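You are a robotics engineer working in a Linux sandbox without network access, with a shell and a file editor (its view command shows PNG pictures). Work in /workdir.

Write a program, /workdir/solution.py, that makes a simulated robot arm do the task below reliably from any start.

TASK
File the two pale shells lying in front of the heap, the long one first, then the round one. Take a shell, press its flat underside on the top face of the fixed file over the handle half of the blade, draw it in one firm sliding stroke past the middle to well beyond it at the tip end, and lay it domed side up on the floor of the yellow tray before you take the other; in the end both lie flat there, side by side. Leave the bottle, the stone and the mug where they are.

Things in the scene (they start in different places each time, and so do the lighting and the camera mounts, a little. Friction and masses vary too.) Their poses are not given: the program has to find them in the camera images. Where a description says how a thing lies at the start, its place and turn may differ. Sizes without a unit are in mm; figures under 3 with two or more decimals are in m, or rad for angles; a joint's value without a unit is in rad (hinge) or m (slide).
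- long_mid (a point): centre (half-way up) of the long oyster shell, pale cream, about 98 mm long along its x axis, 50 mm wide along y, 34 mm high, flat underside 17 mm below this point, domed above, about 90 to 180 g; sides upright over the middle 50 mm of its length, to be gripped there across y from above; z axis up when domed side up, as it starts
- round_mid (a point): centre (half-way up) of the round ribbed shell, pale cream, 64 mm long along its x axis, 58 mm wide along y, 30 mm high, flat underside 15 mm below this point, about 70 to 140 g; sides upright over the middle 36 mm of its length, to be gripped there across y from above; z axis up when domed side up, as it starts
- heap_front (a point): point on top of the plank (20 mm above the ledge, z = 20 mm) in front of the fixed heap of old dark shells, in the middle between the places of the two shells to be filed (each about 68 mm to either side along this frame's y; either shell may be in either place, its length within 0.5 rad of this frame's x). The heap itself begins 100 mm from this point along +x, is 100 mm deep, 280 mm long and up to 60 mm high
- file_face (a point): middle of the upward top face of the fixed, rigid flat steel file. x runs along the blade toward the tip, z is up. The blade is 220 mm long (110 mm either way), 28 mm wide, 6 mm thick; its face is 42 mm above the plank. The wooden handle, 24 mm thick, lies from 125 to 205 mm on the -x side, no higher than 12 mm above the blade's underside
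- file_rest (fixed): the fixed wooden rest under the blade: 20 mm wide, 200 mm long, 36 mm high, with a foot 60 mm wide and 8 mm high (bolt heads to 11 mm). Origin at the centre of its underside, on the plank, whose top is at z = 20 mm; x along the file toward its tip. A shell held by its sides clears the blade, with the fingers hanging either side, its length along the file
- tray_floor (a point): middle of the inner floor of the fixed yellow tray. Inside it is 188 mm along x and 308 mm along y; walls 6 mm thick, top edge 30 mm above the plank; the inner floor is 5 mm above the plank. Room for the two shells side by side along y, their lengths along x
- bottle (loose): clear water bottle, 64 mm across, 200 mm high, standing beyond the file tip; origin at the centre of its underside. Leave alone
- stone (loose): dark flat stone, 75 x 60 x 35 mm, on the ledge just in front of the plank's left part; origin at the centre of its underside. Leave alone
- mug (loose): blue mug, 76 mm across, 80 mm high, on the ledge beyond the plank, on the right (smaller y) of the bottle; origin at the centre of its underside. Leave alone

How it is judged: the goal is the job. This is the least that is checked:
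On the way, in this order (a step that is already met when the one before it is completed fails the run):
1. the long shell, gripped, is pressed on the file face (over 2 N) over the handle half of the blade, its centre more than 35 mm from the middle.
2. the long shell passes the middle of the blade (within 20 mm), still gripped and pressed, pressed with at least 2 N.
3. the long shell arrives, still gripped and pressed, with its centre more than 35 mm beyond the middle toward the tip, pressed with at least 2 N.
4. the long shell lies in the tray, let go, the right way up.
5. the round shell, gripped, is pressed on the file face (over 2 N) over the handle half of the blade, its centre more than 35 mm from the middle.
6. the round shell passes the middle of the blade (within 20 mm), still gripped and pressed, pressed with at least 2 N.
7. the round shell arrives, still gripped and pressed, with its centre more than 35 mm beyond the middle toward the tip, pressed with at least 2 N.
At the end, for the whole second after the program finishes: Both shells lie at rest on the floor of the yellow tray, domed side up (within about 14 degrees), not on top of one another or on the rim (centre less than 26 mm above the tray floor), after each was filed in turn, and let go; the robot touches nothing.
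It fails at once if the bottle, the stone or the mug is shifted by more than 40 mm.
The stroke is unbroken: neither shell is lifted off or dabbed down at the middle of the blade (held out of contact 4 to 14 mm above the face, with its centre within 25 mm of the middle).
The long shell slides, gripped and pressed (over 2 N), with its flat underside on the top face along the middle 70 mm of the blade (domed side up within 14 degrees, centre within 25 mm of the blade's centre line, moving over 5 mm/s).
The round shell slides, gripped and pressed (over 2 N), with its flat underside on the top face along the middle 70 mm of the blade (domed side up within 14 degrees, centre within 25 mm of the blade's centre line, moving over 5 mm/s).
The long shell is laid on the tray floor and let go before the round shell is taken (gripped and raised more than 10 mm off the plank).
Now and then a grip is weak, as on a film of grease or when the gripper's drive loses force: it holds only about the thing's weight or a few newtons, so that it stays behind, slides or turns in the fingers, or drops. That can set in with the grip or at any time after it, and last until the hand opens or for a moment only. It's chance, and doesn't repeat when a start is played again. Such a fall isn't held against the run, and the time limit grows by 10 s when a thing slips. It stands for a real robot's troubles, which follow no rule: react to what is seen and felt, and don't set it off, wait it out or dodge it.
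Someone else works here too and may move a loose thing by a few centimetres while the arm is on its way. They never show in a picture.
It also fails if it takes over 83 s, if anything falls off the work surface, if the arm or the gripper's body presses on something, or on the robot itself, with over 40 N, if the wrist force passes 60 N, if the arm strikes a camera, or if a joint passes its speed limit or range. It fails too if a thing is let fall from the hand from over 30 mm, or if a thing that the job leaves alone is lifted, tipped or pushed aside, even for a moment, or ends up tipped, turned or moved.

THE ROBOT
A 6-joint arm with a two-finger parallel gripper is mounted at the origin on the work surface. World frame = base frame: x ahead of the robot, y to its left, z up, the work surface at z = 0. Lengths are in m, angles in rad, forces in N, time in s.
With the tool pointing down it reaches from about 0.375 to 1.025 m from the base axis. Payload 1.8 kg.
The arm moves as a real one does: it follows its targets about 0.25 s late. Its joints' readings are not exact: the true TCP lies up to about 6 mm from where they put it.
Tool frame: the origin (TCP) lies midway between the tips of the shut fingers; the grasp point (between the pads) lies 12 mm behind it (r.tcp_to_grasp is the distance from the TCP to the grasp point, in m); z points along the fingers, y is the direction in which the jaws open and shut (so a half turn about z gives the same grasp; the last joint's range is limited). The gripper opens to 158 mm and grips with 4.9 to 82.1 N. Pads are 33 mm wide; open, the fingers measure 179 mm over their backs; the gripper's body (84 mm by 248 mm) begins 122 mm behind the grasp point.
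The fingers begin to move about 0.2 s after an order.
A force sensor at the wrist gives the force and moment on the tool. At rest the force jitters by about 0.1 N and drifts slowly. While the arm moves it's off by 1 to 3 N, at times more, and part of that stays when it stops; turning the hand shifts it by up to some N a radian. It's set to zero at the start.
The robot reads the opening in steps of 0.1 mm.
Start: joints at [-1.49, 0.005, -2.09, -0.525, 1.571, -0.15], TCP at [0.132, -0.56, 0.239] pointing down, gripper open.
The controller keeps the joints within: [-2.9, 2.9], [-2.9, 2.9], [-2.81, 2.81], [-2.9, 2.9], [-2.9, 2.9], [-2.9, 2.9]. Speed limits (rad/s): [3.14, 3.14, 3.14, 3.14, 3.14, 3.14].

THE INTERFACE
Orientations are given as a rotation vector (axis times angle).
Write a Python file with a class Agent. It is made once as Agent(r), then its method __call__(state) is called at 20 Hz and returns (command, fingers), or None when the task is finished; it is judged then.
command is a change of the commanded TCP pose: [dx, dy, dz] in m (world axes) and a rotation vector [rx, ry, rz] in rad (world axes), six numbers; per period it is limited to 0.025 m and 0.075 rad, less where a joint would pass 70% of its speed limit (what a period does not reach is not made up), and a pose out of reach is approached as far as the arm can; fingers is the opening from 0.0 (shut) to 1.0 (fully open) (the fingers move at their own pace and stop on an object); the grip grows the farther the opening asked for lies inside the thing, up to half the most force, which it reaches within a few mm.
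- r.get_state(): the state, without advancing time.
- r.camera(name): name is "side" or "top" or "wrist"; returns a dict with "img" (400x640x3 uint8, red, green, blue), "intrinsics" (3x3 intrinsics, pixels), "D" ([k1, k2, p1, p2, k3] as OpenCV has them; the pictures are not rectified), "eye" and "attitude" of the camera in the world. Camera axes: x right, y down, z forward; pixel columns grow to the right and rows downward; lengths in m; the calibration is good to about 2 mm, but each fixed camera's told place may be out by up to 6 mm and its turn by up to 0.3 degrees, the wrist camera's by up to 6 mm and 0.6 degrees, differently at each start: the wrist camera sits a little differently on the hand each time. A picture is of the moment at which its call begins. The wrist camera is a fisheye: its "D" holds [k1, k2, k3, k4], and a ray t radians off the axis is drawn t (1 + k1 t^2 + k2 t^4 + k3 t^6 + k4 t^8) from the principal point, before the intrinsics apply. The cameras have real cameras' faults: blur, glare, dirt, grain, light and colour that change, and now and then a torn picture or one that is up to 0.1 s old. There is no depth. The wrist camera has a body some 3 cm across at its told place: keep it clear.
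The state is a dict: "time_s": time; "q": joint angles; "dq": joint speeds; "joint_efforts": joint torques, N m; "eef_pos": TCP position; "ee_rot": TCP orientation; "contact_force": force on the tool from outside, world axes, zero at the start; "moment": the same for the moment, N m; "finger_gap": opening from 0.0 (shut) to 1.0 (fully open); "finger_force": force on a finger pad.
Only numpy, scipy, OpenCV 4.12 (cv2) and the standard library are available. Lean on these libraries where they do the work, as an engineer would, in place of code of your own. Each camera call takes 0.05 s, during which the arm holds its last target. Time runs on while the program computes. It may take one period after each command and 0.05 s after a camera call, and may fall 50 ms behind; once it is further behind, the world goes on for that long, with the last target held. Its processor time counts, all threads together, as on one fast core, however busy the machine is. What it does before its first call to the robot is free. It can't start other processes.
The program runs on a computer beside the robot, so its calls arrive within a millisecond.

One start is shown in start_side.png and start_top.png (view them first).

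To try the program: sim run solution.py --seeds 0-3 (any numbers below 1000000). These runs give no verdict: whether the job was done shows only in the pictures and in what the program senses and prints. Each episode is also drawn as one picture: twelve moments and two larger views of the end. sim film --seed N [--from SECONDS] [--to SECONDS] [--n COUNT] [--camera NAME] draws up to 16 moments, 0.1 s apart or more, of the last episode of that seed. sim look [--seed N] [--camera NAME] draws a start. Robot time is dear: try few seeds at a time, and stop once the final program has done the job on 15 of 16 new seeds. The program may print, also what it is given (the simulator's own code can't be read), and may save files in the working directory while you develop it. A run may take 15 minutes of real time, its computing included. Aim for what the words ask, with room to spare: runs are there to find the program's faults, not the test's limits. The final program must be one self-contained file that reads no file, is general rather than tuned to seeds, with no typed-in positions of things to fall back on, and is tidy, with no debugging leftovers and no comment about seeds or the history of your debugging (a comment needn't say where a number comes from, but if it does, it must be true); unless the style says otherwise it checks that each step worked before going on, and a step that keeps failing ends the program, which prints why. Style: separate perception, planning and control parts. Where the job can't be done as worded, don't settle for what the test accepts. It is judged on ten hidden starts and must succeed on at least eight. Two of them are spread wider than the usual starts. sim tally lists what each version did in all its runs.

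View /workdir/start_side.png

View /workdir/start_top.png

```bash
cd /workdir; ls -la; sim --help; which sim; python3 -c "import sys;print(sys.version)"; nproc
```

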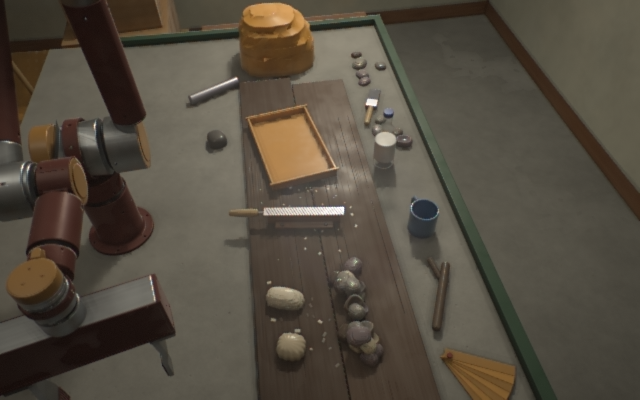

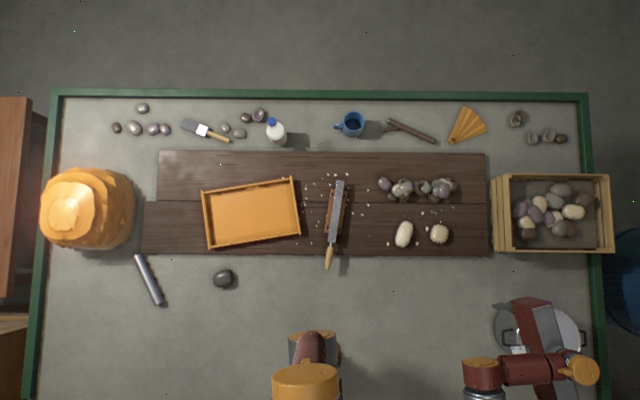

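```text
total 584
drwxr-xr-x  3 agent agent   4096 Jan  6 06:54 .
drwxr-xr-x 23 root  root    4096 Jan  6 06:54 ..
drwxr-xr-x  2 agent agent   4096 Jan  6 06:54 pics
-rw-r--r--  1 agent agent 271748 Jan  1  1970 start_side.png
-rw-r--r--  1 agent agent 310460 Jan  1  1970 start_top.png
usage: sim [-h] {run,look,film,tally} ...

positional arguments:
  {run,look,film,tally}

options:
  -h, --help            show this help message and exit
/bin/sim
3.13.15 (main, Aug  5 2026, 12:25:43) [GCC 15.3.0]
4
```

```bash
cd /workdir; sim run --help; sim look --help; sim film --help; sim tally --help; ls pics; python3 -c "import cv2,scipy,numpy;print(cv2.__version__,scipy.__version__,numpy.__version__)"; python3 -c "import matplotlib"
```

```text
usage: sim run [-h] [--seeds SEEDS] [--film] program

positional arguments:
  program

options:
  -h, --help     show this help message and exit
  --seeds SEEDS
  --film
usage: sim look [-h] [--seed SEED] [--camera CAMERA]

options:
  -h, --help       show this help message and exit
  --seed SEED
  --camera CAMERA
usage: sim film [-h] [--seed SEED] [--from START] [--to STOP] [--n N]
                [--camera CAMERA]

options:
  -h, --help       show this help message and exit
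  --seed SEED
  --from START
  --to STOP
  --n N
  --camera CAMERA
usage: sim tally [-h] [program]

positional arguments:
  program

options:
  -h, --help  show this help message and exit
4.12.0 1.16.1 2.3.5
Traceback (most recent call last):
  File "<string>", line 1, in <module>
    import matplotlib
ModuleNotFoundError: No module named 'matplotlib'
```

```bash
cd /workdir; mkdir -p d; cat > probe.py <<'E'
import numpy as np, pickle, os, time
class Agent:
    def __init__(s,r):
        s.r=r
    def __call__(s,st):
        print(st, s.r.tcp_to_grasp, [a for a in dir(s.r) if not a.startswith('_')])
        d={n:s.r.camera(n) for n in ('top','side','wrist')}
        for n in d: print(n,{k:v for k,v in d[n].items() if k!='img'})
        pickle.dump(d,open('/workdir/d/p_%d.pkl'%time.time_ns(),'wb'))
        return None
E
time sim run probe.py --seeds 0; for s in 1 2 3 4 5 6; do sim look --seed $s --camera top; done; ls pics d
```

```text
seed 0: ran (1.45 s)
  peaks (forces smoothed over 0.04 s; joint_speed as a share of its limit): {'wrist_N': 0.11, 'joint_speed': 0.0}
  printed:
    {'time_s': 0.0, 'q': array([-1.49050434,  0.00550914, -2.09047156, -0.51831194,  1.57081982,
           -0.15054408]), 'dq': array([-0.00214427, -0.0005901 , -0.0006026 , -0.0005894 , -0.00524717,
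            0.00014769]), 'joint_efforts': array([ 8.42466149e-03, -3.82956229e+01,  3.09118463e+01, -5.48875438e+00,
           -4.14928597e-03,  4.18987143e-03]), 'eef_pos': array([ 0.13138494, -0.55762209,  0.23707559]), 'ee_rot': array([-2.45852733,  1.94769919,  0.0073218 ]), 'contact_force': array([0., 0., 0.]), 'moment': array([-6.04332893e-05, -8.50315688e-04,  5.14364803e-04]), 'finger_force': 0.0, 'finger_gap': 0.9999429946795035} 0.0115 ['PlanningError', 'camera', 'get_state', 'tcp_to_grasp']
    top {'intrinsics': array([[387.2,   0. , 323.5],
           [  0. , 387.2, 198.7],
           [  0. ,   0. ,   1. ]]), 'D': array([0., 0., 0., 0., 0.]), 'eye': array([ 0.36828517, -0.00946744,  1.40196781]), 'attitude': array([-2.14449157,  2.16007317, -0.14752289])}
    side {'intrinsics': array([[500.2,   0. , 316.6],
           [  0. , 500.2, 198.5],
           [  0. ,   0. ,   1. ]]), 'D': array([0.069, 0.   , 0.   , 0.   , 0.   ]), 'eye': array([ 0.44322007, -0.94054272,  1.0748343 ]), 'attitude': array([-2.39085883,  0.12721086, -0.05726119])}
    wrist {'intrinsics': array([[265.145,   0.   , 315.96 ],
           [  0.   , 265.475, 198.75 ],
           [  0.   ,   0.   ,   1.   ]]), 'D': array([-1.84e-02, -1.22e-03, -1.33e-03,  4.00e-05]), 'eye': array([ 0.14889025, -0.63298585,  0.46472777]), 'attitude': array([ 0.35604104, -3.07643355, -0.34930145])}
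1 run
picture: /workdir/pics/look_1.png
picture: /workdir/pics/look_2.png
picture: /workdir/pics/look_3.png
picture: /workdir/pics/look_4.png
picture: /workdir/pics/look_5.png
picture: /workdir/pics/look_6.png
d:
p_1799218496906711764.pkl

pics:
look_1.png
look_2.png
look_3.png
look_4.png
look_5.png
look_6.png

real	0m2.641s
user	0m0.027s
sys	0m0.000s
```

```bash
cd /workdir; cat > m.py <<'E'
import cv2,numpy as np,pickle,glob
ims=[cv2.imread(f'pics/look_{i}.png') for i in range(1,7)]
print(ims[0].shape)
cv2.imwrite('d/m.png',np.vstack([np.hstack(ims[i:i+2]) for i in (0,2,4)]))
d=pickle.load(open(glob.glob('d/p_*')[0],'rb'))
cv2.imwrite('d/w.png',np.hstack([d['wrist']['img'][...,::-1],d['top']['img'][...,::-1]]))
E
python3 m.py
```

View /workdir/d/m.png

View /workdir/d/w.png

```text
(400, 640, 3)
```

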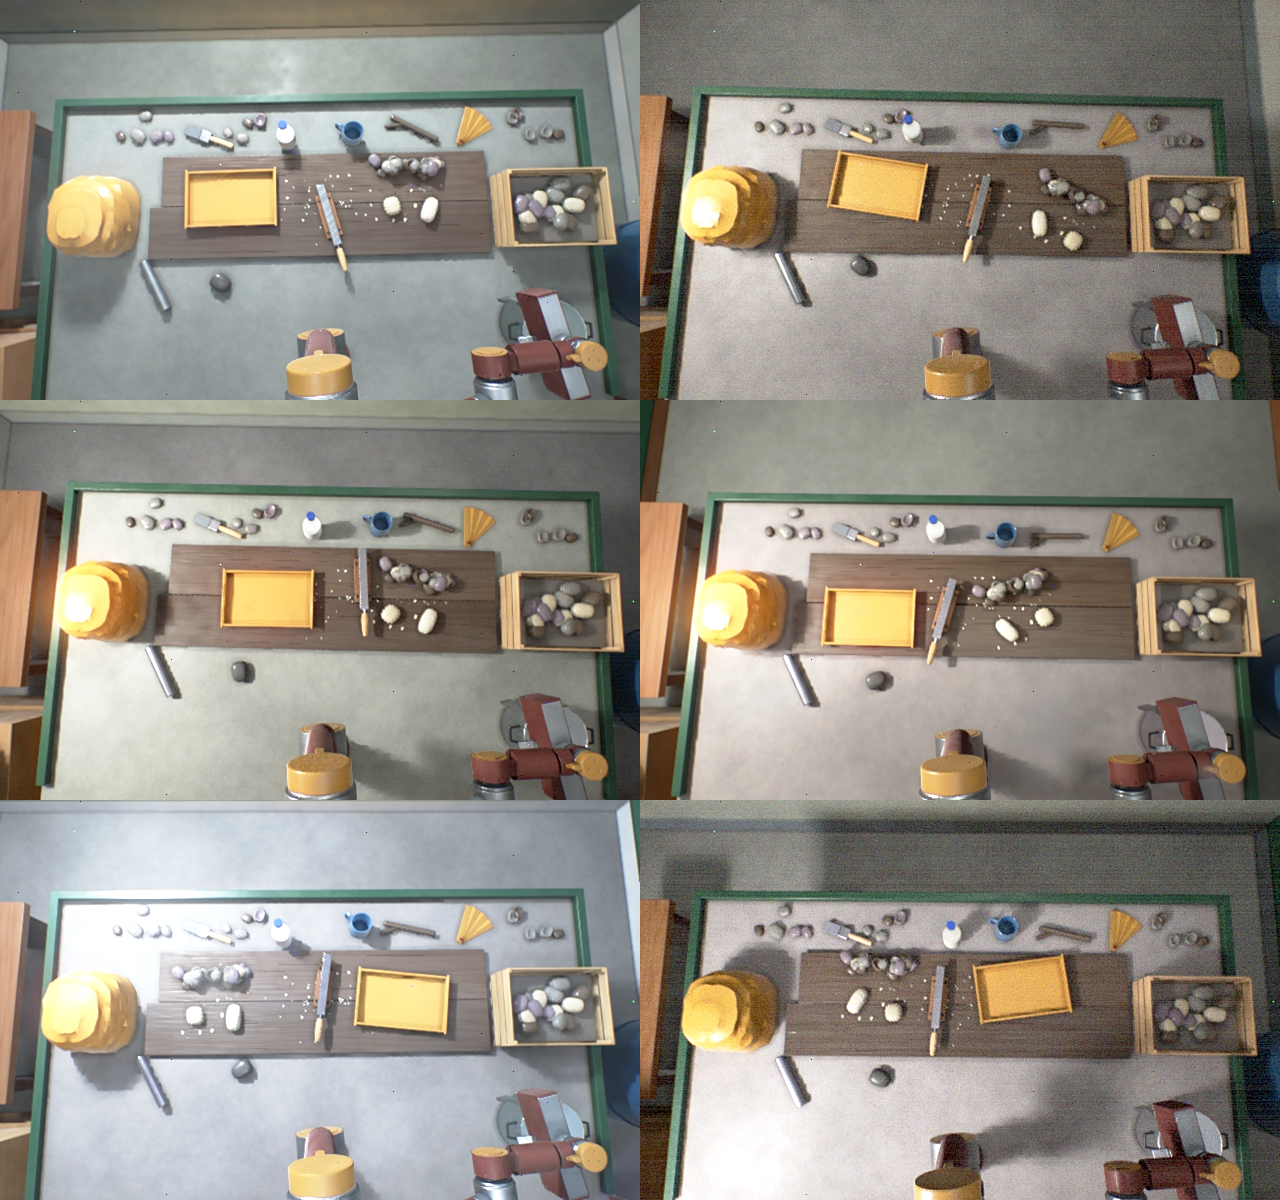

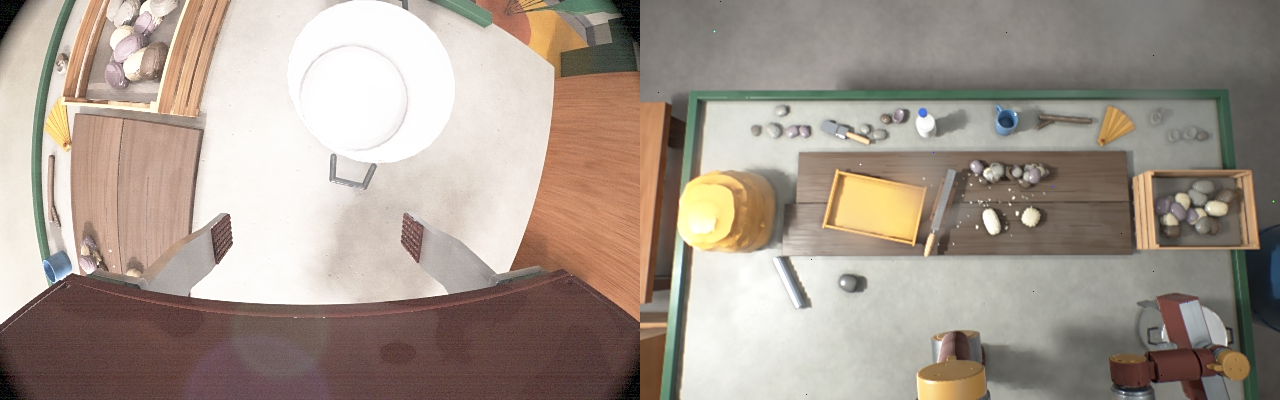

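```bash
cd /workdir; mkdir -p looks; for s in $(seq 0 59); do sim look --seed $s --camera top >/dev/null; mv pics/look_$s.png looks/t$s.png; done; cat > m.py <<'E'
import cv2,numpy as np
for k in range(2):
  ims=[cv2.imread(f'looks/t{i}.png')[95:295,120:520] for i in range(k*30,k*30+30)]
  cv2.imwrite(f'd/m{k}.png',np.vstack([np.hstack(ims[i:i+5]) for i in range(0,30,5)]))
E
python3 m.py
```

View /workdir/d/m0.png

View /workdir/d/m1.png

```text
mv: cannot stat 'pics/look_0.png': No such file or directory
[ WARN:0@0.007] global loadsave.cpp:275 findDecoder imread_('looks/t0.png'): can't open/read file: check file path/integrity
Traceback (most recent call last):
  File "/workdir/m.py", line 3, in <module>
    ims=[cv2.imread(f'looks/t{i}.png')[95:295,120:520] for i in range(k*30,k*30+30)]
         ~~~~~~~~~~~~~~~~~~~~~~~~~~~~~^^^^^^^^^^^^^^^^
TypeError: 'NoneType' object is not subscriptable
```

```text
The path /workdir/d/m0.png does not exist. Please provide a valid path.
```

```text
The path /workdir/d/m1.png does not exist. Please provide a valid path.
```

```bash
cd /workdir; ls pics; sim look --seed 0 --camera top;  sim look --seed 60 --camera top; mv pics/look_60.png looks/t0.png; python3 m.py
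```

View /workdir/d/m0.png

View /workdir/d/m1.png

```text
look_60.png
look_61.png
look_62.png
look_63.png
look_64.png
look_65.png
look_66.png
picture: /workdir/pics/look_67.png
picture: /workdir/pics/look_68.png
```

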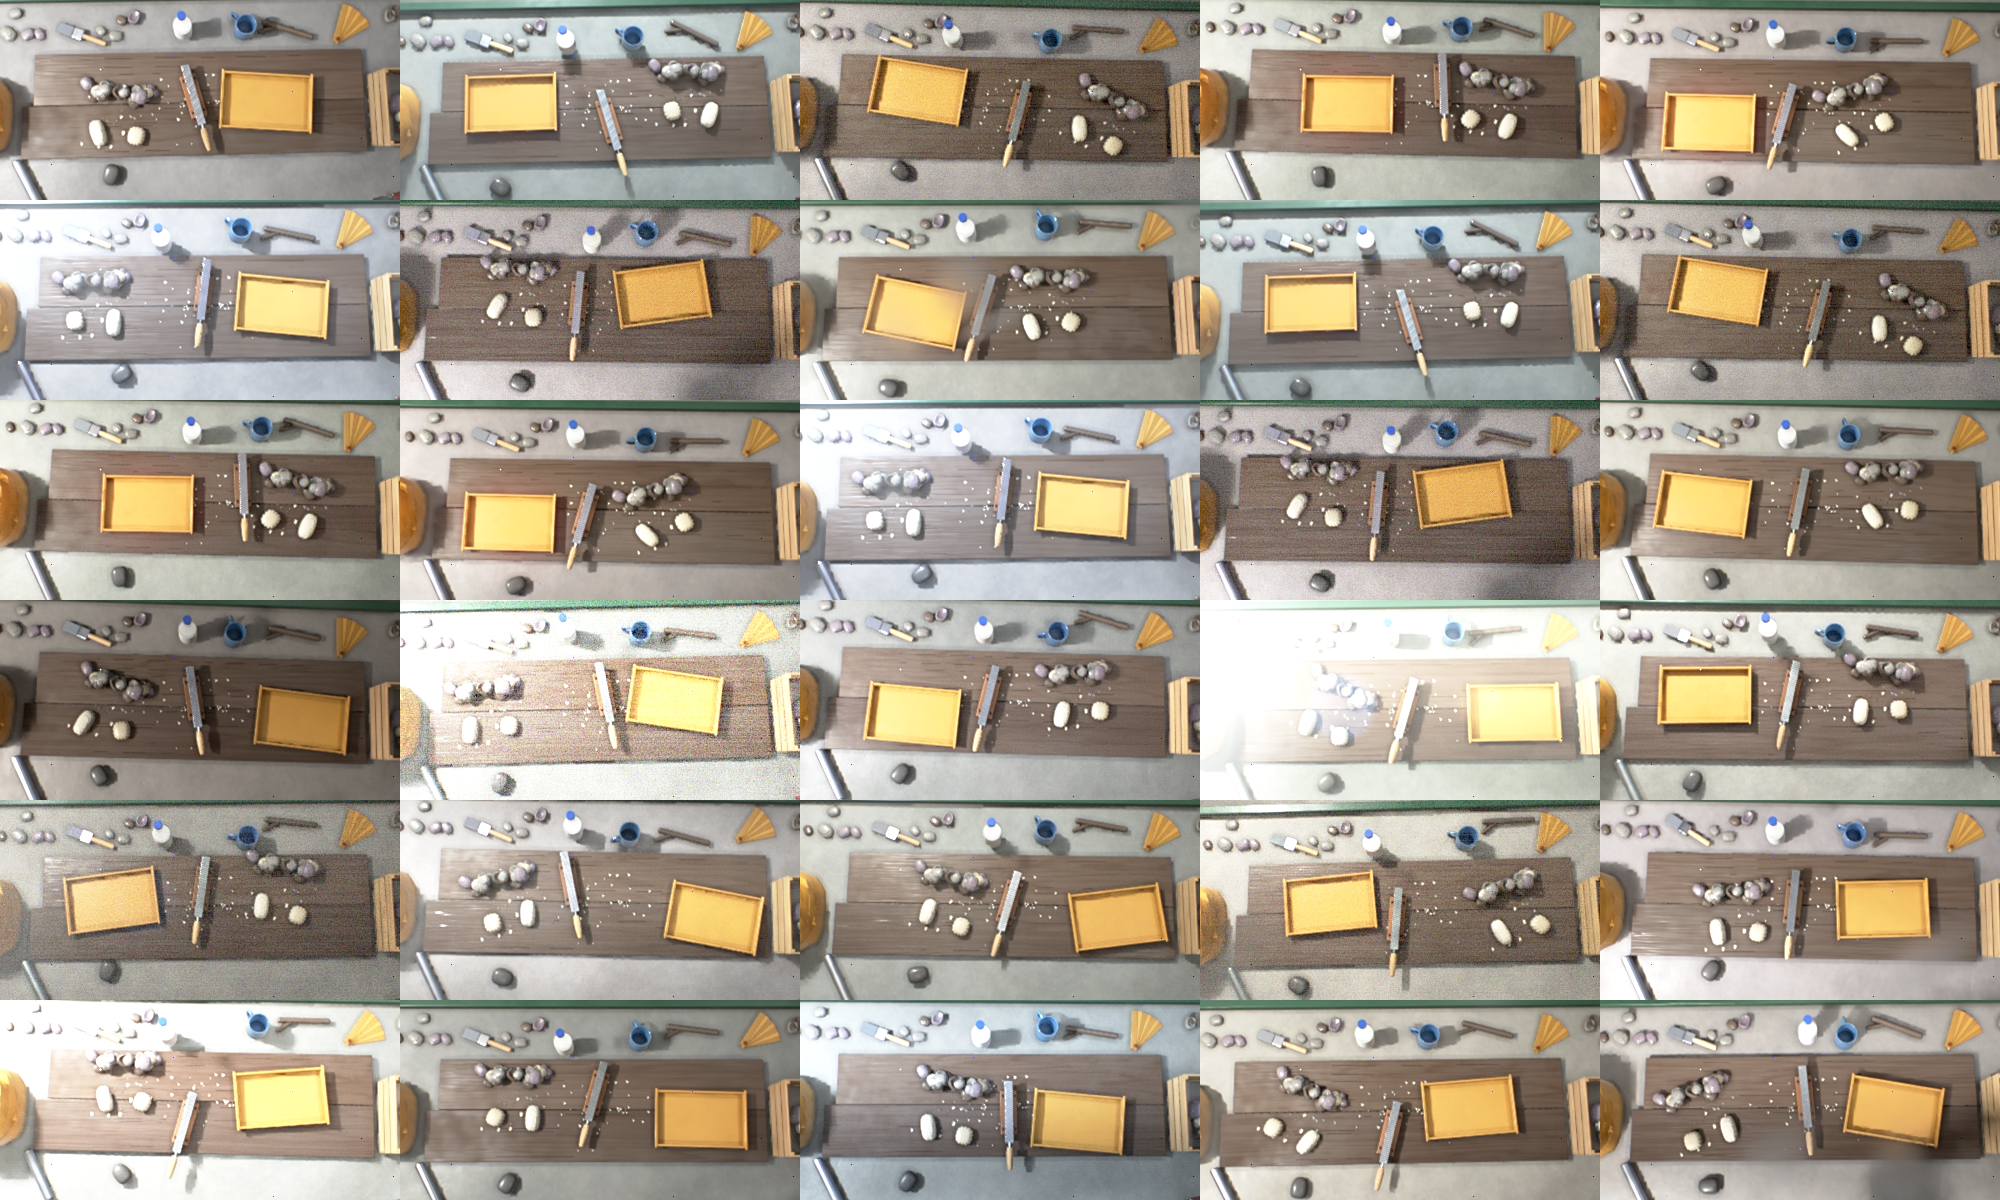

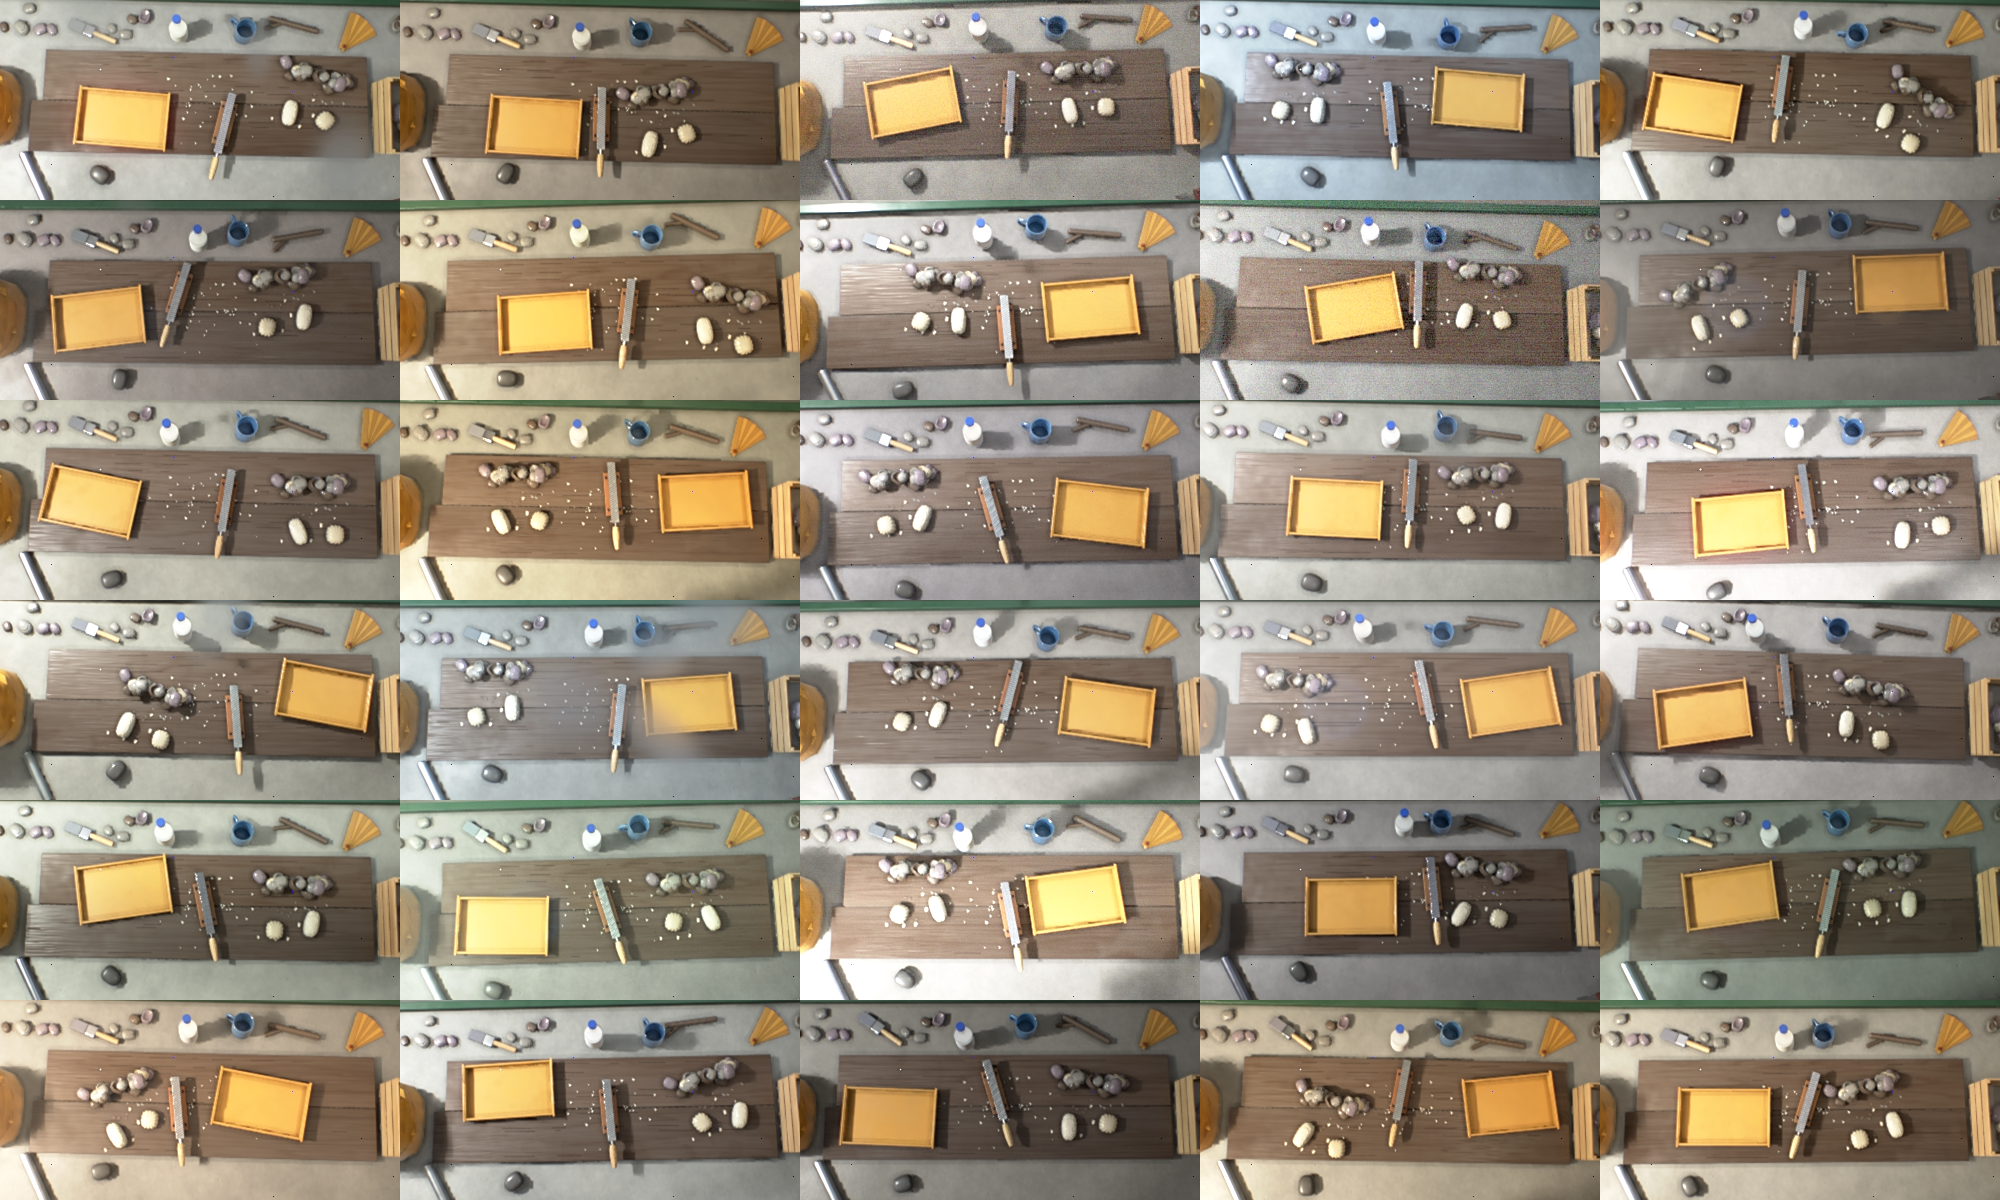

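```bash
cd /workdir; cat > per.py <<'E'
import cv2, numpy as np
from scipy.spatial.transform import Rotation
cv2.setNumThreads(1)
PLANK_Z=0.02
def rot2(a):
    c,s=np.cos(a),np.sin(a); return np.array([[c,-s],[s,c]])
class View:
    def __init__(self,shot,fisheye=False):
        self.img=shot['img']; self.K=np.asarray(shot['intrinsics'],float); self.D=np.asarray(shot['D'],float)
        self.eye=np.array(shot['eye'],float); self.R=Rotation.from_rotvec(shot['attitude']).as_matrix(); self.fisheye=fisheye
    def project(self,P):
        p=(np.asarray(P,float)-self.eye)@self.R
        rho=np.hypot(p[...,0],p[...,1])+1e-12
        if self.fisheye:
            t=np.arctan2(rho,p[...,2]); rad=t*np.polyval([*self.D[::-1],1],t*t)
        else:
            t=rho/np.maximum(p[...,2],1e-3); rad=t*np.polyval([self.D[4],self.D[1],self.D[0],1],t*t)
        return p[...,:2]*(rad/rho)[...,None]*np.diag(self.K)[:2]+self.K[:2,2]
    def ortho(self,lo,hi,z,res):
        xs,ys=np.arange(lo[0],hi[0],res),np.arange(lo[1],hi[1],res)
        P=np.stack([*np.meshgrid(xs,ys,indexing='ij'),np.full((len(xs),len(ys)),z)],-1)
        return cv2.remap(self.img,self.project(P).astype(np.float32),None,cv2.INTER_LINEAR,borderMode=cv2.BORDER_REPLICATE)
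def grid(half,res,yaw):
    n=int(half/res); g=np.arange(-n,n+1)*res
    P=np.stack(np.meshgrid(g,g,indexing='ij'),-1)@rot2(yaw)
    return P[...,0],P[...,1]
def ncc(F,T,M):
    n=T.shape[0]//2
    M=M.astype(np.float32); N=M.sum(); T=(T-(T*M).sum()/N)*M; T=(T/np.sqrt((T*T).sum()*N)).astype(np.float32)
    f=lambda I,k: cv2.filter2D(I,-1,k,borderType=cv2.BORDER_REPLICATE)
    F=F-F.mean()
    mu=f(F,M/N); var=f(F*F,M/N)-mu*mu
    return f(F,T)/np.sqrt(np.maximum(var,0)+16)
def box(x,y,hx,hy,res): return np.clip(np.minimum(hx-abs(x),hy-abs(y))/res+.5,0,1)
def oval(x,y,a,b,res,p=2.6): return np.clip((1-(abs(x/a)**p+abs(y/b)**p)**(1/p))*b/res+.5,0,1)
def best(maps,yaws,lo,res,k=1,sep=0.04):
    S=np.array(maps); top=S.max(0); out=[]
    for _ in range(k):
        i,j=np.unravel_index(top.argmax(),top.shape)
        out.append((np.array([lo[0]+i*res,lo[1]+j*res,yaws[S[:,i,j].argmax()]]),float(top[i,j])))
        cv2.circle(top,(int(j),int(i)),int(sep/res),-1,-1)
    return out
def survey(v):
    lo,hi=(0.3,-0.75),(0.95,0.75); res=0.004
    def feats(z):
        o=v.ortho(lo,hi,z,res).astype(np.float32)
        return o.mean(2),(o[...,0]+o[...,1])/2-o[...,2],o
    L,Y,o=feats(0.045)
    yaws=np.arange(-0.7,0.71,0.07); maps=[]
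    for a in yaws:
        x,y=grid(0.22,res,a); maps.append(ncc(Y,box(x,y,.1,.16,res),box(x,y,.12,.18,res)))
    tray=best(maps,yaws,lo,res,2,0.15)
    sh=[]
    for (A,B,yaws) in ((.049,.025,np.arange(-1.5,1.6,0.2)),(.032,.029,[0.])):
        maps=[]
        for a in yaws:
            x,y=grid(0.075,res,a); maps.append(ncc(L+.5*Y,oval(x,y,A,B,res),oval(x,y,A+.02,B+.02,res)))
        sh.append(best(maps,yaws,lo,res,3))
    L,Y,o=feats(0.062)
    yaws=np.arange(-0.8,0.81,0.04); maps=[]
    for a in yaws:
        x,y=grid(0.23,res,a)
        maps.append(.6*ncc(o[...,2]*1.5-o[...,0]*.5,box(x,y,.11,.014,res),box(x-.01,y,.12,.034,res))+.4*ncc(Y,box(x+.165,y,.04,.012,res),box(x+.15,y,.075,.03,res)))
    file=best(maps,yaws,lo,res,2,0.12)
    return tray,file,sh
E
cat > t1.py <<'E'
from per import *
import pickle,glob,time
d=pickle.load(open(glob.glob('d/p_*')[0],'rb'))['top']
ims=[]
for i in range(60):
    d['img']=cv2.imread(f'looks/t{i}.png')[...,::-1].copy(); v=View(d); t=time.time()
    tr,fi,sh=survey(v)
    print(i,'%.2f'%(time.time()-t),*[' '.join('%.2f'%s for p,s in c)+' '+str(c[0][0].round(2))+' |' for c in (tr,fi,*sh)])
    im=d['img'][...,::-1].copy()
    for c,hx,hy,z in ((tr,.1,.16,.045),(fi,.11,.014,.062),(sh[0],.049,.025,.045),(sh[1],.032,.029,.045)):
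        p=c[0][0]; q=np.array([[hx,hy],[hx,-hy],[-hx,-hy],[-hx,hy]])@rot2(p[2]).T+p[:2]
        cv2.polylines(im,[v.project(np.c_[q,[z]*4]).round().astype(np.int32)],True,(0,0,255))
    ims.append(im[95:295,120:520])
for k in range(2): cv2.imwrite(f'd/m{k}.png',np.vstack([np.hstack(ims[i:i+5]) for i in range(30*k,30*k+30,5)]))
E
python3 t1.py
```

```text
0 0.94 0.94 0.46 [ 0.56 -0.23 -0.07] | 0.90 0.38 [0.58 0.03 0.28] | 0.86 0.71 0.69 [0.45 0.36 0.3 ] | 0.88 0.72 0.68 [0.44 0.23 0.  ] |
1 0.93 0.93 0.41 [0.56 0.32 0.  ] | 0.90 0.48 [ 0.5  -0.03  0.28] | 0.91 0.73 0.65 [ 0.52 -0.39 -0.5 ] | 0.92 0.77 0.64 [ 0.53 -0.25  0.  ] |
2 0.94 0.91 0.34 [ 0.6   0.29 -0.14] | 0.87 0.41 [ 0.53 -0.07 -0.28] | 0.93 0.71 0.69 [ 0.46 -0.27 -0.1 ] | 0.90 0.78 0.69 [ 0.4  -0.39  0.  ] |
3 0.96 0.96 0.44 [0.56 0.19 0.  ] | 0.79 0.39 [ 0.62 -0.15  0.04] | 0.94 0.74 0.69 [ 0.47 -0.37 -0.5 ] | 0.90 0.72 0.72 [ 0.5  -0.25  0.  ] |
4 0.92 0.95 0.47 [0.49 0.32 0.  ] | 0.88 0.39 [ 0.52  0.05 -0.28] | 0.90 0.71 0.69 [ 0.44 -0.16  0.7 ] | 0.90 0.75 0.73 [ 0.49 -0.29  0.  ] |
5 0.93 0.93 0.46 [ 0.55 -0.29 -0.07] | 0.80 0.38 [ 0.6  -0.01 -0.12] | 0.79 0.74 0.62 [ 0.49  0.31 -0.1 ] | 0.86 0.71 0.63 [0.5  0.45 0.  ] |
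6 0.94 0.91 0.37 [ 0.59 -0.22  0.14] | 0.87 0.39 [ 0.56  0.08 -0.12] | 0.90 0.75 0.71 [ 0.55  0.37 -0.5 ] | 0.87 0.76 0.74 [0.51 0.24 0.  ] |
7 0.95 0.87 0.52 [ 0.53  0.3  -0.21] | 0.88 0.41 [ 0.55  0.06 -0.32] | 0.94 0.73 0.67 [ 0.47 -0.11  0.3 ] | 0.91 0.73 0.73 [ 0.49 -0.25  0.  ] |
8 0.92 0.93 0.41 [0.56 0.32 0.  ] | 0.90 0.48 [ 0.5  -0.03  0.28] | 0.91 0.73 0.65 [ 0.52 -0.39 -0.5 ] | 0.92 0.77 0.64 [ 0.53 -0.25  0.  ] |
9 0.92 0.91 0.34 [ 0.6   0.29 -0.14] | 0.87 0.41 [ 0.53 -0.07 -0.28] | 0.93 0.71 0.69 [ 0.46 -0.27 -0.1 ] | 0.90 0.78 0.69 [ 0.4  -0.39  0.  ] |
10 0.91 0.96 0.44 [0.56 0.19 0.  ] | 0.79 0.39 [ 0.62 -0.15  0.04] | 0.94 0.74 0.69 [ 0.47 -0.37 -0.5 ] | 0.90 0.72 0.72 [ 0.5  -0.25  0.  ] |
11 0.92 0.95 0.47 [0.49 0.32 0.  ] | 0.88 0.39 [ 0.52  0.05 -0.28] | 0.90 0.71 0.69 [ 0.44 -0.16  0.7 ] | 0.90 0.75 0.73 [ 0.49 -0.29  0.  ] |
12 0.92 0.93 0.46 [ 0.55 -0.29 -0.07] | 0.80 0.38 [ 0.6  -0.01 -0.12] | 0.79 0.74 0.62 [ 0.49  0.31 -0.1 ] | 0.86 0.71 0.63 [0.5  0.45 0.  ] |
13 0.92 0.91 0.37 [ 0.59 -0.22  0.14] | 0.87 0.39 [ 0.56  0.08 -0.12] | 0.90 0.75 0.71 [ 0.55  0.37 -0.5 ] | 0.87 0.76 0.74 [0.51 0.24 0.  ] |
14 0.94 0.93 0.40 [ 0.56  0.35 -0.14] | 0.89 0.40 [ 0.57  0.   -0.2 ] | 0.93 0.71 0.69 [ 0.51 -0.25  0.5 ] | 0.91 0.73 0.71 [ 0.53 -0.38  0.  ] |
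15 0.93 0.94 0.41 [ 0.49 -0.36 -0.14] | 0.89 0.42 [0.58 0.02 0.12] | 0.85 0.72 0.68 [ 0.49  0.41 -0.5 ] | 0.86 0.76 0.70 [0.46 0.28 0.  ] |
16 0.95 0.84 0.50 [ 0.57 -0.27 -0.14] | 0.59 0.44 [ 0.59 -0.02  0.24] | 0.62 0.61 0.60 [ 0.76 -0.3  -0.9 ] | 0.59 0.57 0.56 [0.48 0.33 0.  ] |
17 0.96 0.92 0.41 [ 0.52  0.31 -0.07] | 0.84 0.41 [ 0.58  0.04 -0.24] | 0.93 0.73 0.68 [ 0.52 -0.21 -0.3 ] | 0.94 0.75 0.73 [ 0.53 -0.35  0.  ] |
18 0.94 0.85 0.33 [ 0.52 -0.41  0.  ] | 0.70 0.37 [ 0.54 -0.02 -0.24] | 0.61 0.58 0.56 [0.45 0.23 0.9 ] | 0.71 0.58 0.51 [0.44 0.22 0.  ] |
19 0.92 0.91 0.42 [0.59 0.34 0.  ] | 0.89 0.44 [ 0.6   0.03 -0.2 ] | 0.90 0.72 0.63 [ 0.53 -0.21 -0.1 ] | 0.92 0.75 0.65 [ 0.53 -0.35  0.  ] |
20 0.94 0.90 0.36 [0.57 0.32 0.14] | 0.86 0.41 [ 0.61 -0.01 -0.16] | 0.93 0.71 0.68 [ 0.54 -0.21 -0.1 ] | 0.90 0.78 0.69 [ 0.51 -0.34  0.  ] |
21 0.94 0.94 0.49 [ 0.5  -0.4  -0.21] | 0.84 0.46 [0.63 0.11 0.2 ] | 0.83 0.81 0.69 [ 0.52  0.26 -0.1 ] | 0.91 0.68 0.65 [0.49 0.38 0.  ] |
22 0.94 0.93 0.50 [ 0.5  -0.41  0.14] | 0.90 0.42 [ 0.56 -0.03 -0.28] | 0.86 0.69 0.64 [ 0.53  0.26 -0.3 ] | 0.86 0.71 0.63 [0.48 0.14 0.  ] |
23 0.93 0.93 0.48 [0.56 0.25 0.07] | 0.89 0.38 [ 0.5   0.01 -0.08] | 0.94 0.74 0.71 [ 0.46 -0.35  0.5 ] | 0.92 0.76 0.71 [ 0.48 -0.49  0.  ] |
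24 0.93 0.95 0.49 [ 0.54 -0.29  0.  ] | 0.82 0.38 [ 0.56  0.03 -0.12] | 0.85 0.70 0.70 [0.46 0.29 0.1 ] | 0.88 0.72 0.68 [0.45 0.15 0.  ] |
25 0.94 0.89 0.51 [ 0.57 -0.29  0.07] | 0.76 0.46 [ 0.49  0.05 -0.28] | 0.62 0.61 0.61 [ 0.84 -0.63  0.5 ] | 0.64 0.59 0.56 [0.56 0.21 0.  ] |
26 0.92 0.95 0.41 [ 0.5  -0.35  0.  ] | 0.86 0.40 [ 0.6   0.01 -0.28] | 0.85 0.72 0.67 [ 0.51  0.24 -0.1 ] | 0.84 0.73 0.69 [0.51 0.37 0.  ] |
27 0.92 0.94 0.59 [ 0.49 -0.27 -0.07] | 0.85 0.38 [ 0.53 -0.03  0.  ] | 0.89 0.70 0.67 [0.48 0.26 0.1 ] | 0.88 0.71 0.68 [0.44 0.13 0.  ] |
28 0.94 0.95 0.40 [ 0.54 -0.24  0.07] | 0.83 0.46 [ 0.45  0.04 -0.2 ] | 0.89 0.71 0.64 [ 0.42  0.33 -0.7 ] | 0.91 0.68 0.65 [0.47 0.45 0.  ] |
29 0.93 0.85 0.51 [ 0.53 -0.33 -0.14] | 0.90 0.45 [ 0.58 -0.02  0.08] | 0.88 0.74 0.68 [0.47 0.25 0.3 ] | 0.90 0.71 0.71 [0.42 0.38 0.  ] |
30 0.92 0.94 0.38 [ 0.5   0.28 -0.07] | 0.87 0.45 [ 0.48 -0.09 -0.28] | 0.95 0.71 0.67 [ 0.52 -0.31 -0.3 ] | 0.88 0.76 0.71 [ 0.49 -0.43  0.  ] |
31 0.93 0.94 0.34 [ 0.48  0.23 -0.07] | 0.90 0.45 [ 0.5  -0.   -0.04] | 0.92 0.73 0.69 [ 0.41 -0.17 -0.3 ] | 0.92 0.74 0.73 [ 0.45 -0.3   0.  ] |
32 0.93 0.91 0.37 [0.56 0.31 0.21] | 0.87 0.41 [ 0.56 -0.03 -0.08] | 0.92 0.71 0.70 [ 0.53 -0.24  0.1 ] | 0.91 0.79 0.72 [ 0.54 -0.37  0.  ] |
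33 0.92 0.95 0.63 [ 0.57 -0.28 -0.07] | 0.83 0.41 [0.53 0.04 0.12] | 0.83 0.70 0.67 [ 0.54  0.29 -0.1 ] | 0.84 0.67 0.66 [0.54 0.43 0.  ] |
34 0.96 0.93 0.56 [ 0.54  0.38 -0.14] | 0.88 0.43 [ 0.62  0.07 -0.12] | 0.91 0.70 0.69 [ 0.51 -0.3  -0.5 ] | 0.90 0.75 0.75 [ 0.41 -0.38  0.  ] |
35 0.96 0.92 0.40 [0.5  0.36 0.14] | 0.84 0.40 [ 0.6   0.07 -0.32] | 0.91 0.72 0.69 [ 0.5  -0.36 -0.3 ] | 0.89 0.77 0.76 [ 0.47 -0.23  0.  ] |
36 0.98 0.93 0.40 [0.49 0.2  0.07] | 0.88 0.38 [ 0.53 -0.09 -0.12] | 0.94 0.74 0.71 [ 0.46 -0.36  0.1 ] | 0.94 0.77 0.73 [ 0.41 -0.5   0.  ] |
37 0.97 0.91 0.50 [ 0.54 -0.32  0.07] | 0.85 0.51 [ 0.47 -0.02  0.08] | 0.82 0.68 0.66 [ 0.5   0.15 -0.1 ] | 0.86 0.69 0.63 [0.5  0.28 0.  ] |
38 0.96 0.92 0.40 [0.54 0.16 0.14] | 0.78 0.42 [ 0.6  -0.06 -0.04] | 0.93 0.72 0.69 [ 0.51 -0.22 -0.3 ] | 0.92 0.73 0.73 [ 0.5  -0.35  0.  ] |
39 0.97 0.91 0.44 [ 0.63 -0.36  0.  ] | 0.91 0.41 [ 0.56  0.   -0.08] | 0.85 0.70 0.70 [0.47 0.36 0.3 ] | 0.87 0.79 0.72 [0.5  0.22 0.  ] |
40 0.97 0.90 0.31 [ 0.57  0.39 -0.21] | 0.88 0.40 [ 0.56 -0.09 -0.16] | 0.95 0.72 0.69 [ 0.45 -0.34  0.3 ] | 0.96 0.76 0.71 [ 0.44 -0.47  0.  ] |
41 0.98 0.95 0.50 [ 0.56 -0.37  0.07] | 0.84 0.48 [ 0.59 -0.05  0.04] | 0.88 0.70 0.67 [0.49 0.35 0.5 ] | 0.88 0.73 0.70 [0.5  0.22 0.  ] |
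42 0.98 0.91 0.43 [ 0.52 -0.35 -0.14] | 0.89 0.39 [0.54 0.03 0.28] | 0.82 0.70 0.67 [ 0.51  0.28 -0.3 ] | 0.89 0.71 0.64 [0.48 0.41 0.  ] |
43 1.00 0.90 0.32 [ 0.54  0.23 -0.07] | 0.85 0.38 [ 0.6  -0.04 -0.08] | 0.94 0.71 0.69 [ 0.51 -0.36 -0.3 ] | 0.94 0.75 0.73 [ 0.51 -0.23  0.  ] |
44 0.99 0.90 0.53 [0.49 0.21 0.07] | 0.71 0.43 [ 0.58 -0.02  0.16] | 0.94 0.70 0.70 [ 0.44 -0.35 -0.1 ] | 0.95 0.75 0.73 [ 0.47 -0.49  0.  ] |
45 0.98 0.92 0.43 [ 0.58 -0.44 -0.21] | 0.90 0.40 [ 0.51 -0.12  0.04] | 0.88 0.72 0.71 [ 0.48  0.27 -0.5 ] | 0.87 0.71 0.68 [0.43 0.14 0.  ] |
46 0.98 0.88 0.35 [ 0.55 -0.31  0.07] | 0.88 0.38 [ 0.52 -0.07 -0.12] | 0.83 0.73 0.70 [0.54 0.31 0.1 ] | 0.86 0.72 0.68 [0.51 0.44 0.  ] |
47 0.98 0.94 0.47 [ 0.52 -0.38 -0.14] | 0.85 0.44 [ 0.6  -0.04 -0.28] | 0.87 0.70 0.64 [ 0.52  0.23 -0.3 ] | 0.90 0.70 0.69 [0.49 0.35 0.  ] |
48 1.00 0.92 0.46 [ 0.56 -0.39  0.14] | 0.90 0.46 [ 0.6  -0.09  0.2 ] | 0.89 0.73 0.69 [0.46 0.33 0.3 ] | 0.91 0.74 0.67 [0.49 0.46 0.  ] |
49 1.00 0.85 0.46 [0.52 0.34 0.14] | 0.91 0.41 [0.62 0.05 0.08] | 0.91 0.71 0.69 [ 0.48 -0.16 -0.1 ] | 0.90 0.76 0.73 [ 0.42 -0.28  0.  ] |
50 0.99 0.89 0.38 [0.61 0.27 0.14] | 0.88 0.40 [ 0.56 -0.01  0.2 ] | 0.94 0.74 0.70 [ 0.48 -0.39 -0.3 ] | 0.96 0.75 0.74 [ 0.46 -0.26  0.  ] |
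51 0.96 0.91 0.38 [0.48 0.35 0.  ] | 0.89 0.41 [ 0.54 -0.02  0.32] | 0.92 0.72 0.68 [ 0.5  -0.39  0.3 ] | 0.95 0.78 0.74 [ 0.49 -0.25  0.  ] |
52 0.96 0.87 0.48 [ 0.57 -0.27  0.14] | 0.65 0.44 [ 0.52 -0.03  0.24] | 0.76 0.65 0.65 [0.54 0.22 0.3 ] | 0.75 0.66 0.64 [0.52 0.36 0.  ] |
53 0.99 0.93 0.37 [0.55 0.17 0.  ] | 0.89 0.41 [ 0.61 -0.11  0.08] | 0.90 0.73 0.71 [ 0.52 -0.21 -0.5 ] | 0.90 0.74 0.73 [ 0.5  -0.34  0.  ] |
54 0.99 0.90 0.33 [0.58 0.25 0.14] | 0.92 0.40 [ 0.56 -0.1  -0.24] | 0.93 0.73 0.73 [ 0.55 -0.38 -0.1 ] | 0.93 0.77 0.77 [ 0.54 -0.25  0.  ] |
55 0.96 0.91 0.45 [ 0.55 -0.22 -0.21] | 0.87 0.40 [0.54 0.08 0.08] | 0.87 0.70 0.68 [0.44 0.3  0.5 ] | 0.90 0.73 0.69 [0.5  0.18 0.  ] |
56 0.97 0.93 0.41 [0.6  0.33 0.07] | 0.89 0.39 [ 0.53 -0.03  0.08] | 0.95 0.71 0.70 [ 0.51 -0.49 -0.1 ] | 0.92 0.77 0.75 [ 0.49 -0.35  0.  ] |
57 0.99 0.88 0.31 [ 0.51  0.39 -0.07] | 0.90 0.39 [0.6  0.02 0.28] | 0.94 0.72 0.71 [ 0.47 -0.24 -0.1 ] | 0.91 0.77 0.74 [ 0.48 -0.37  0.  ] |
58 1.04 0.93 0.44 [ 0.55 -0.39  0.07] | 0.86 0.42 [ 0.6  -0.01 -0.2 ] | 0.86 0.71 0.68 [ 0.45  0.34 -0.5 ] | 0.83 0.74 0.69 [0.4  0.23 0.  ] |
59 0.99 0.93 0.33 [0.51 0.27 0.  ] | 0.89 0.41 [ 0.56 -0.03 -0.28] | 0.93 0.74 0.73 [ 0.48 -0.33  0.3 ] | 0.93 0.76 0.76 [ 0.43 -0.21  0.  ] |
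```

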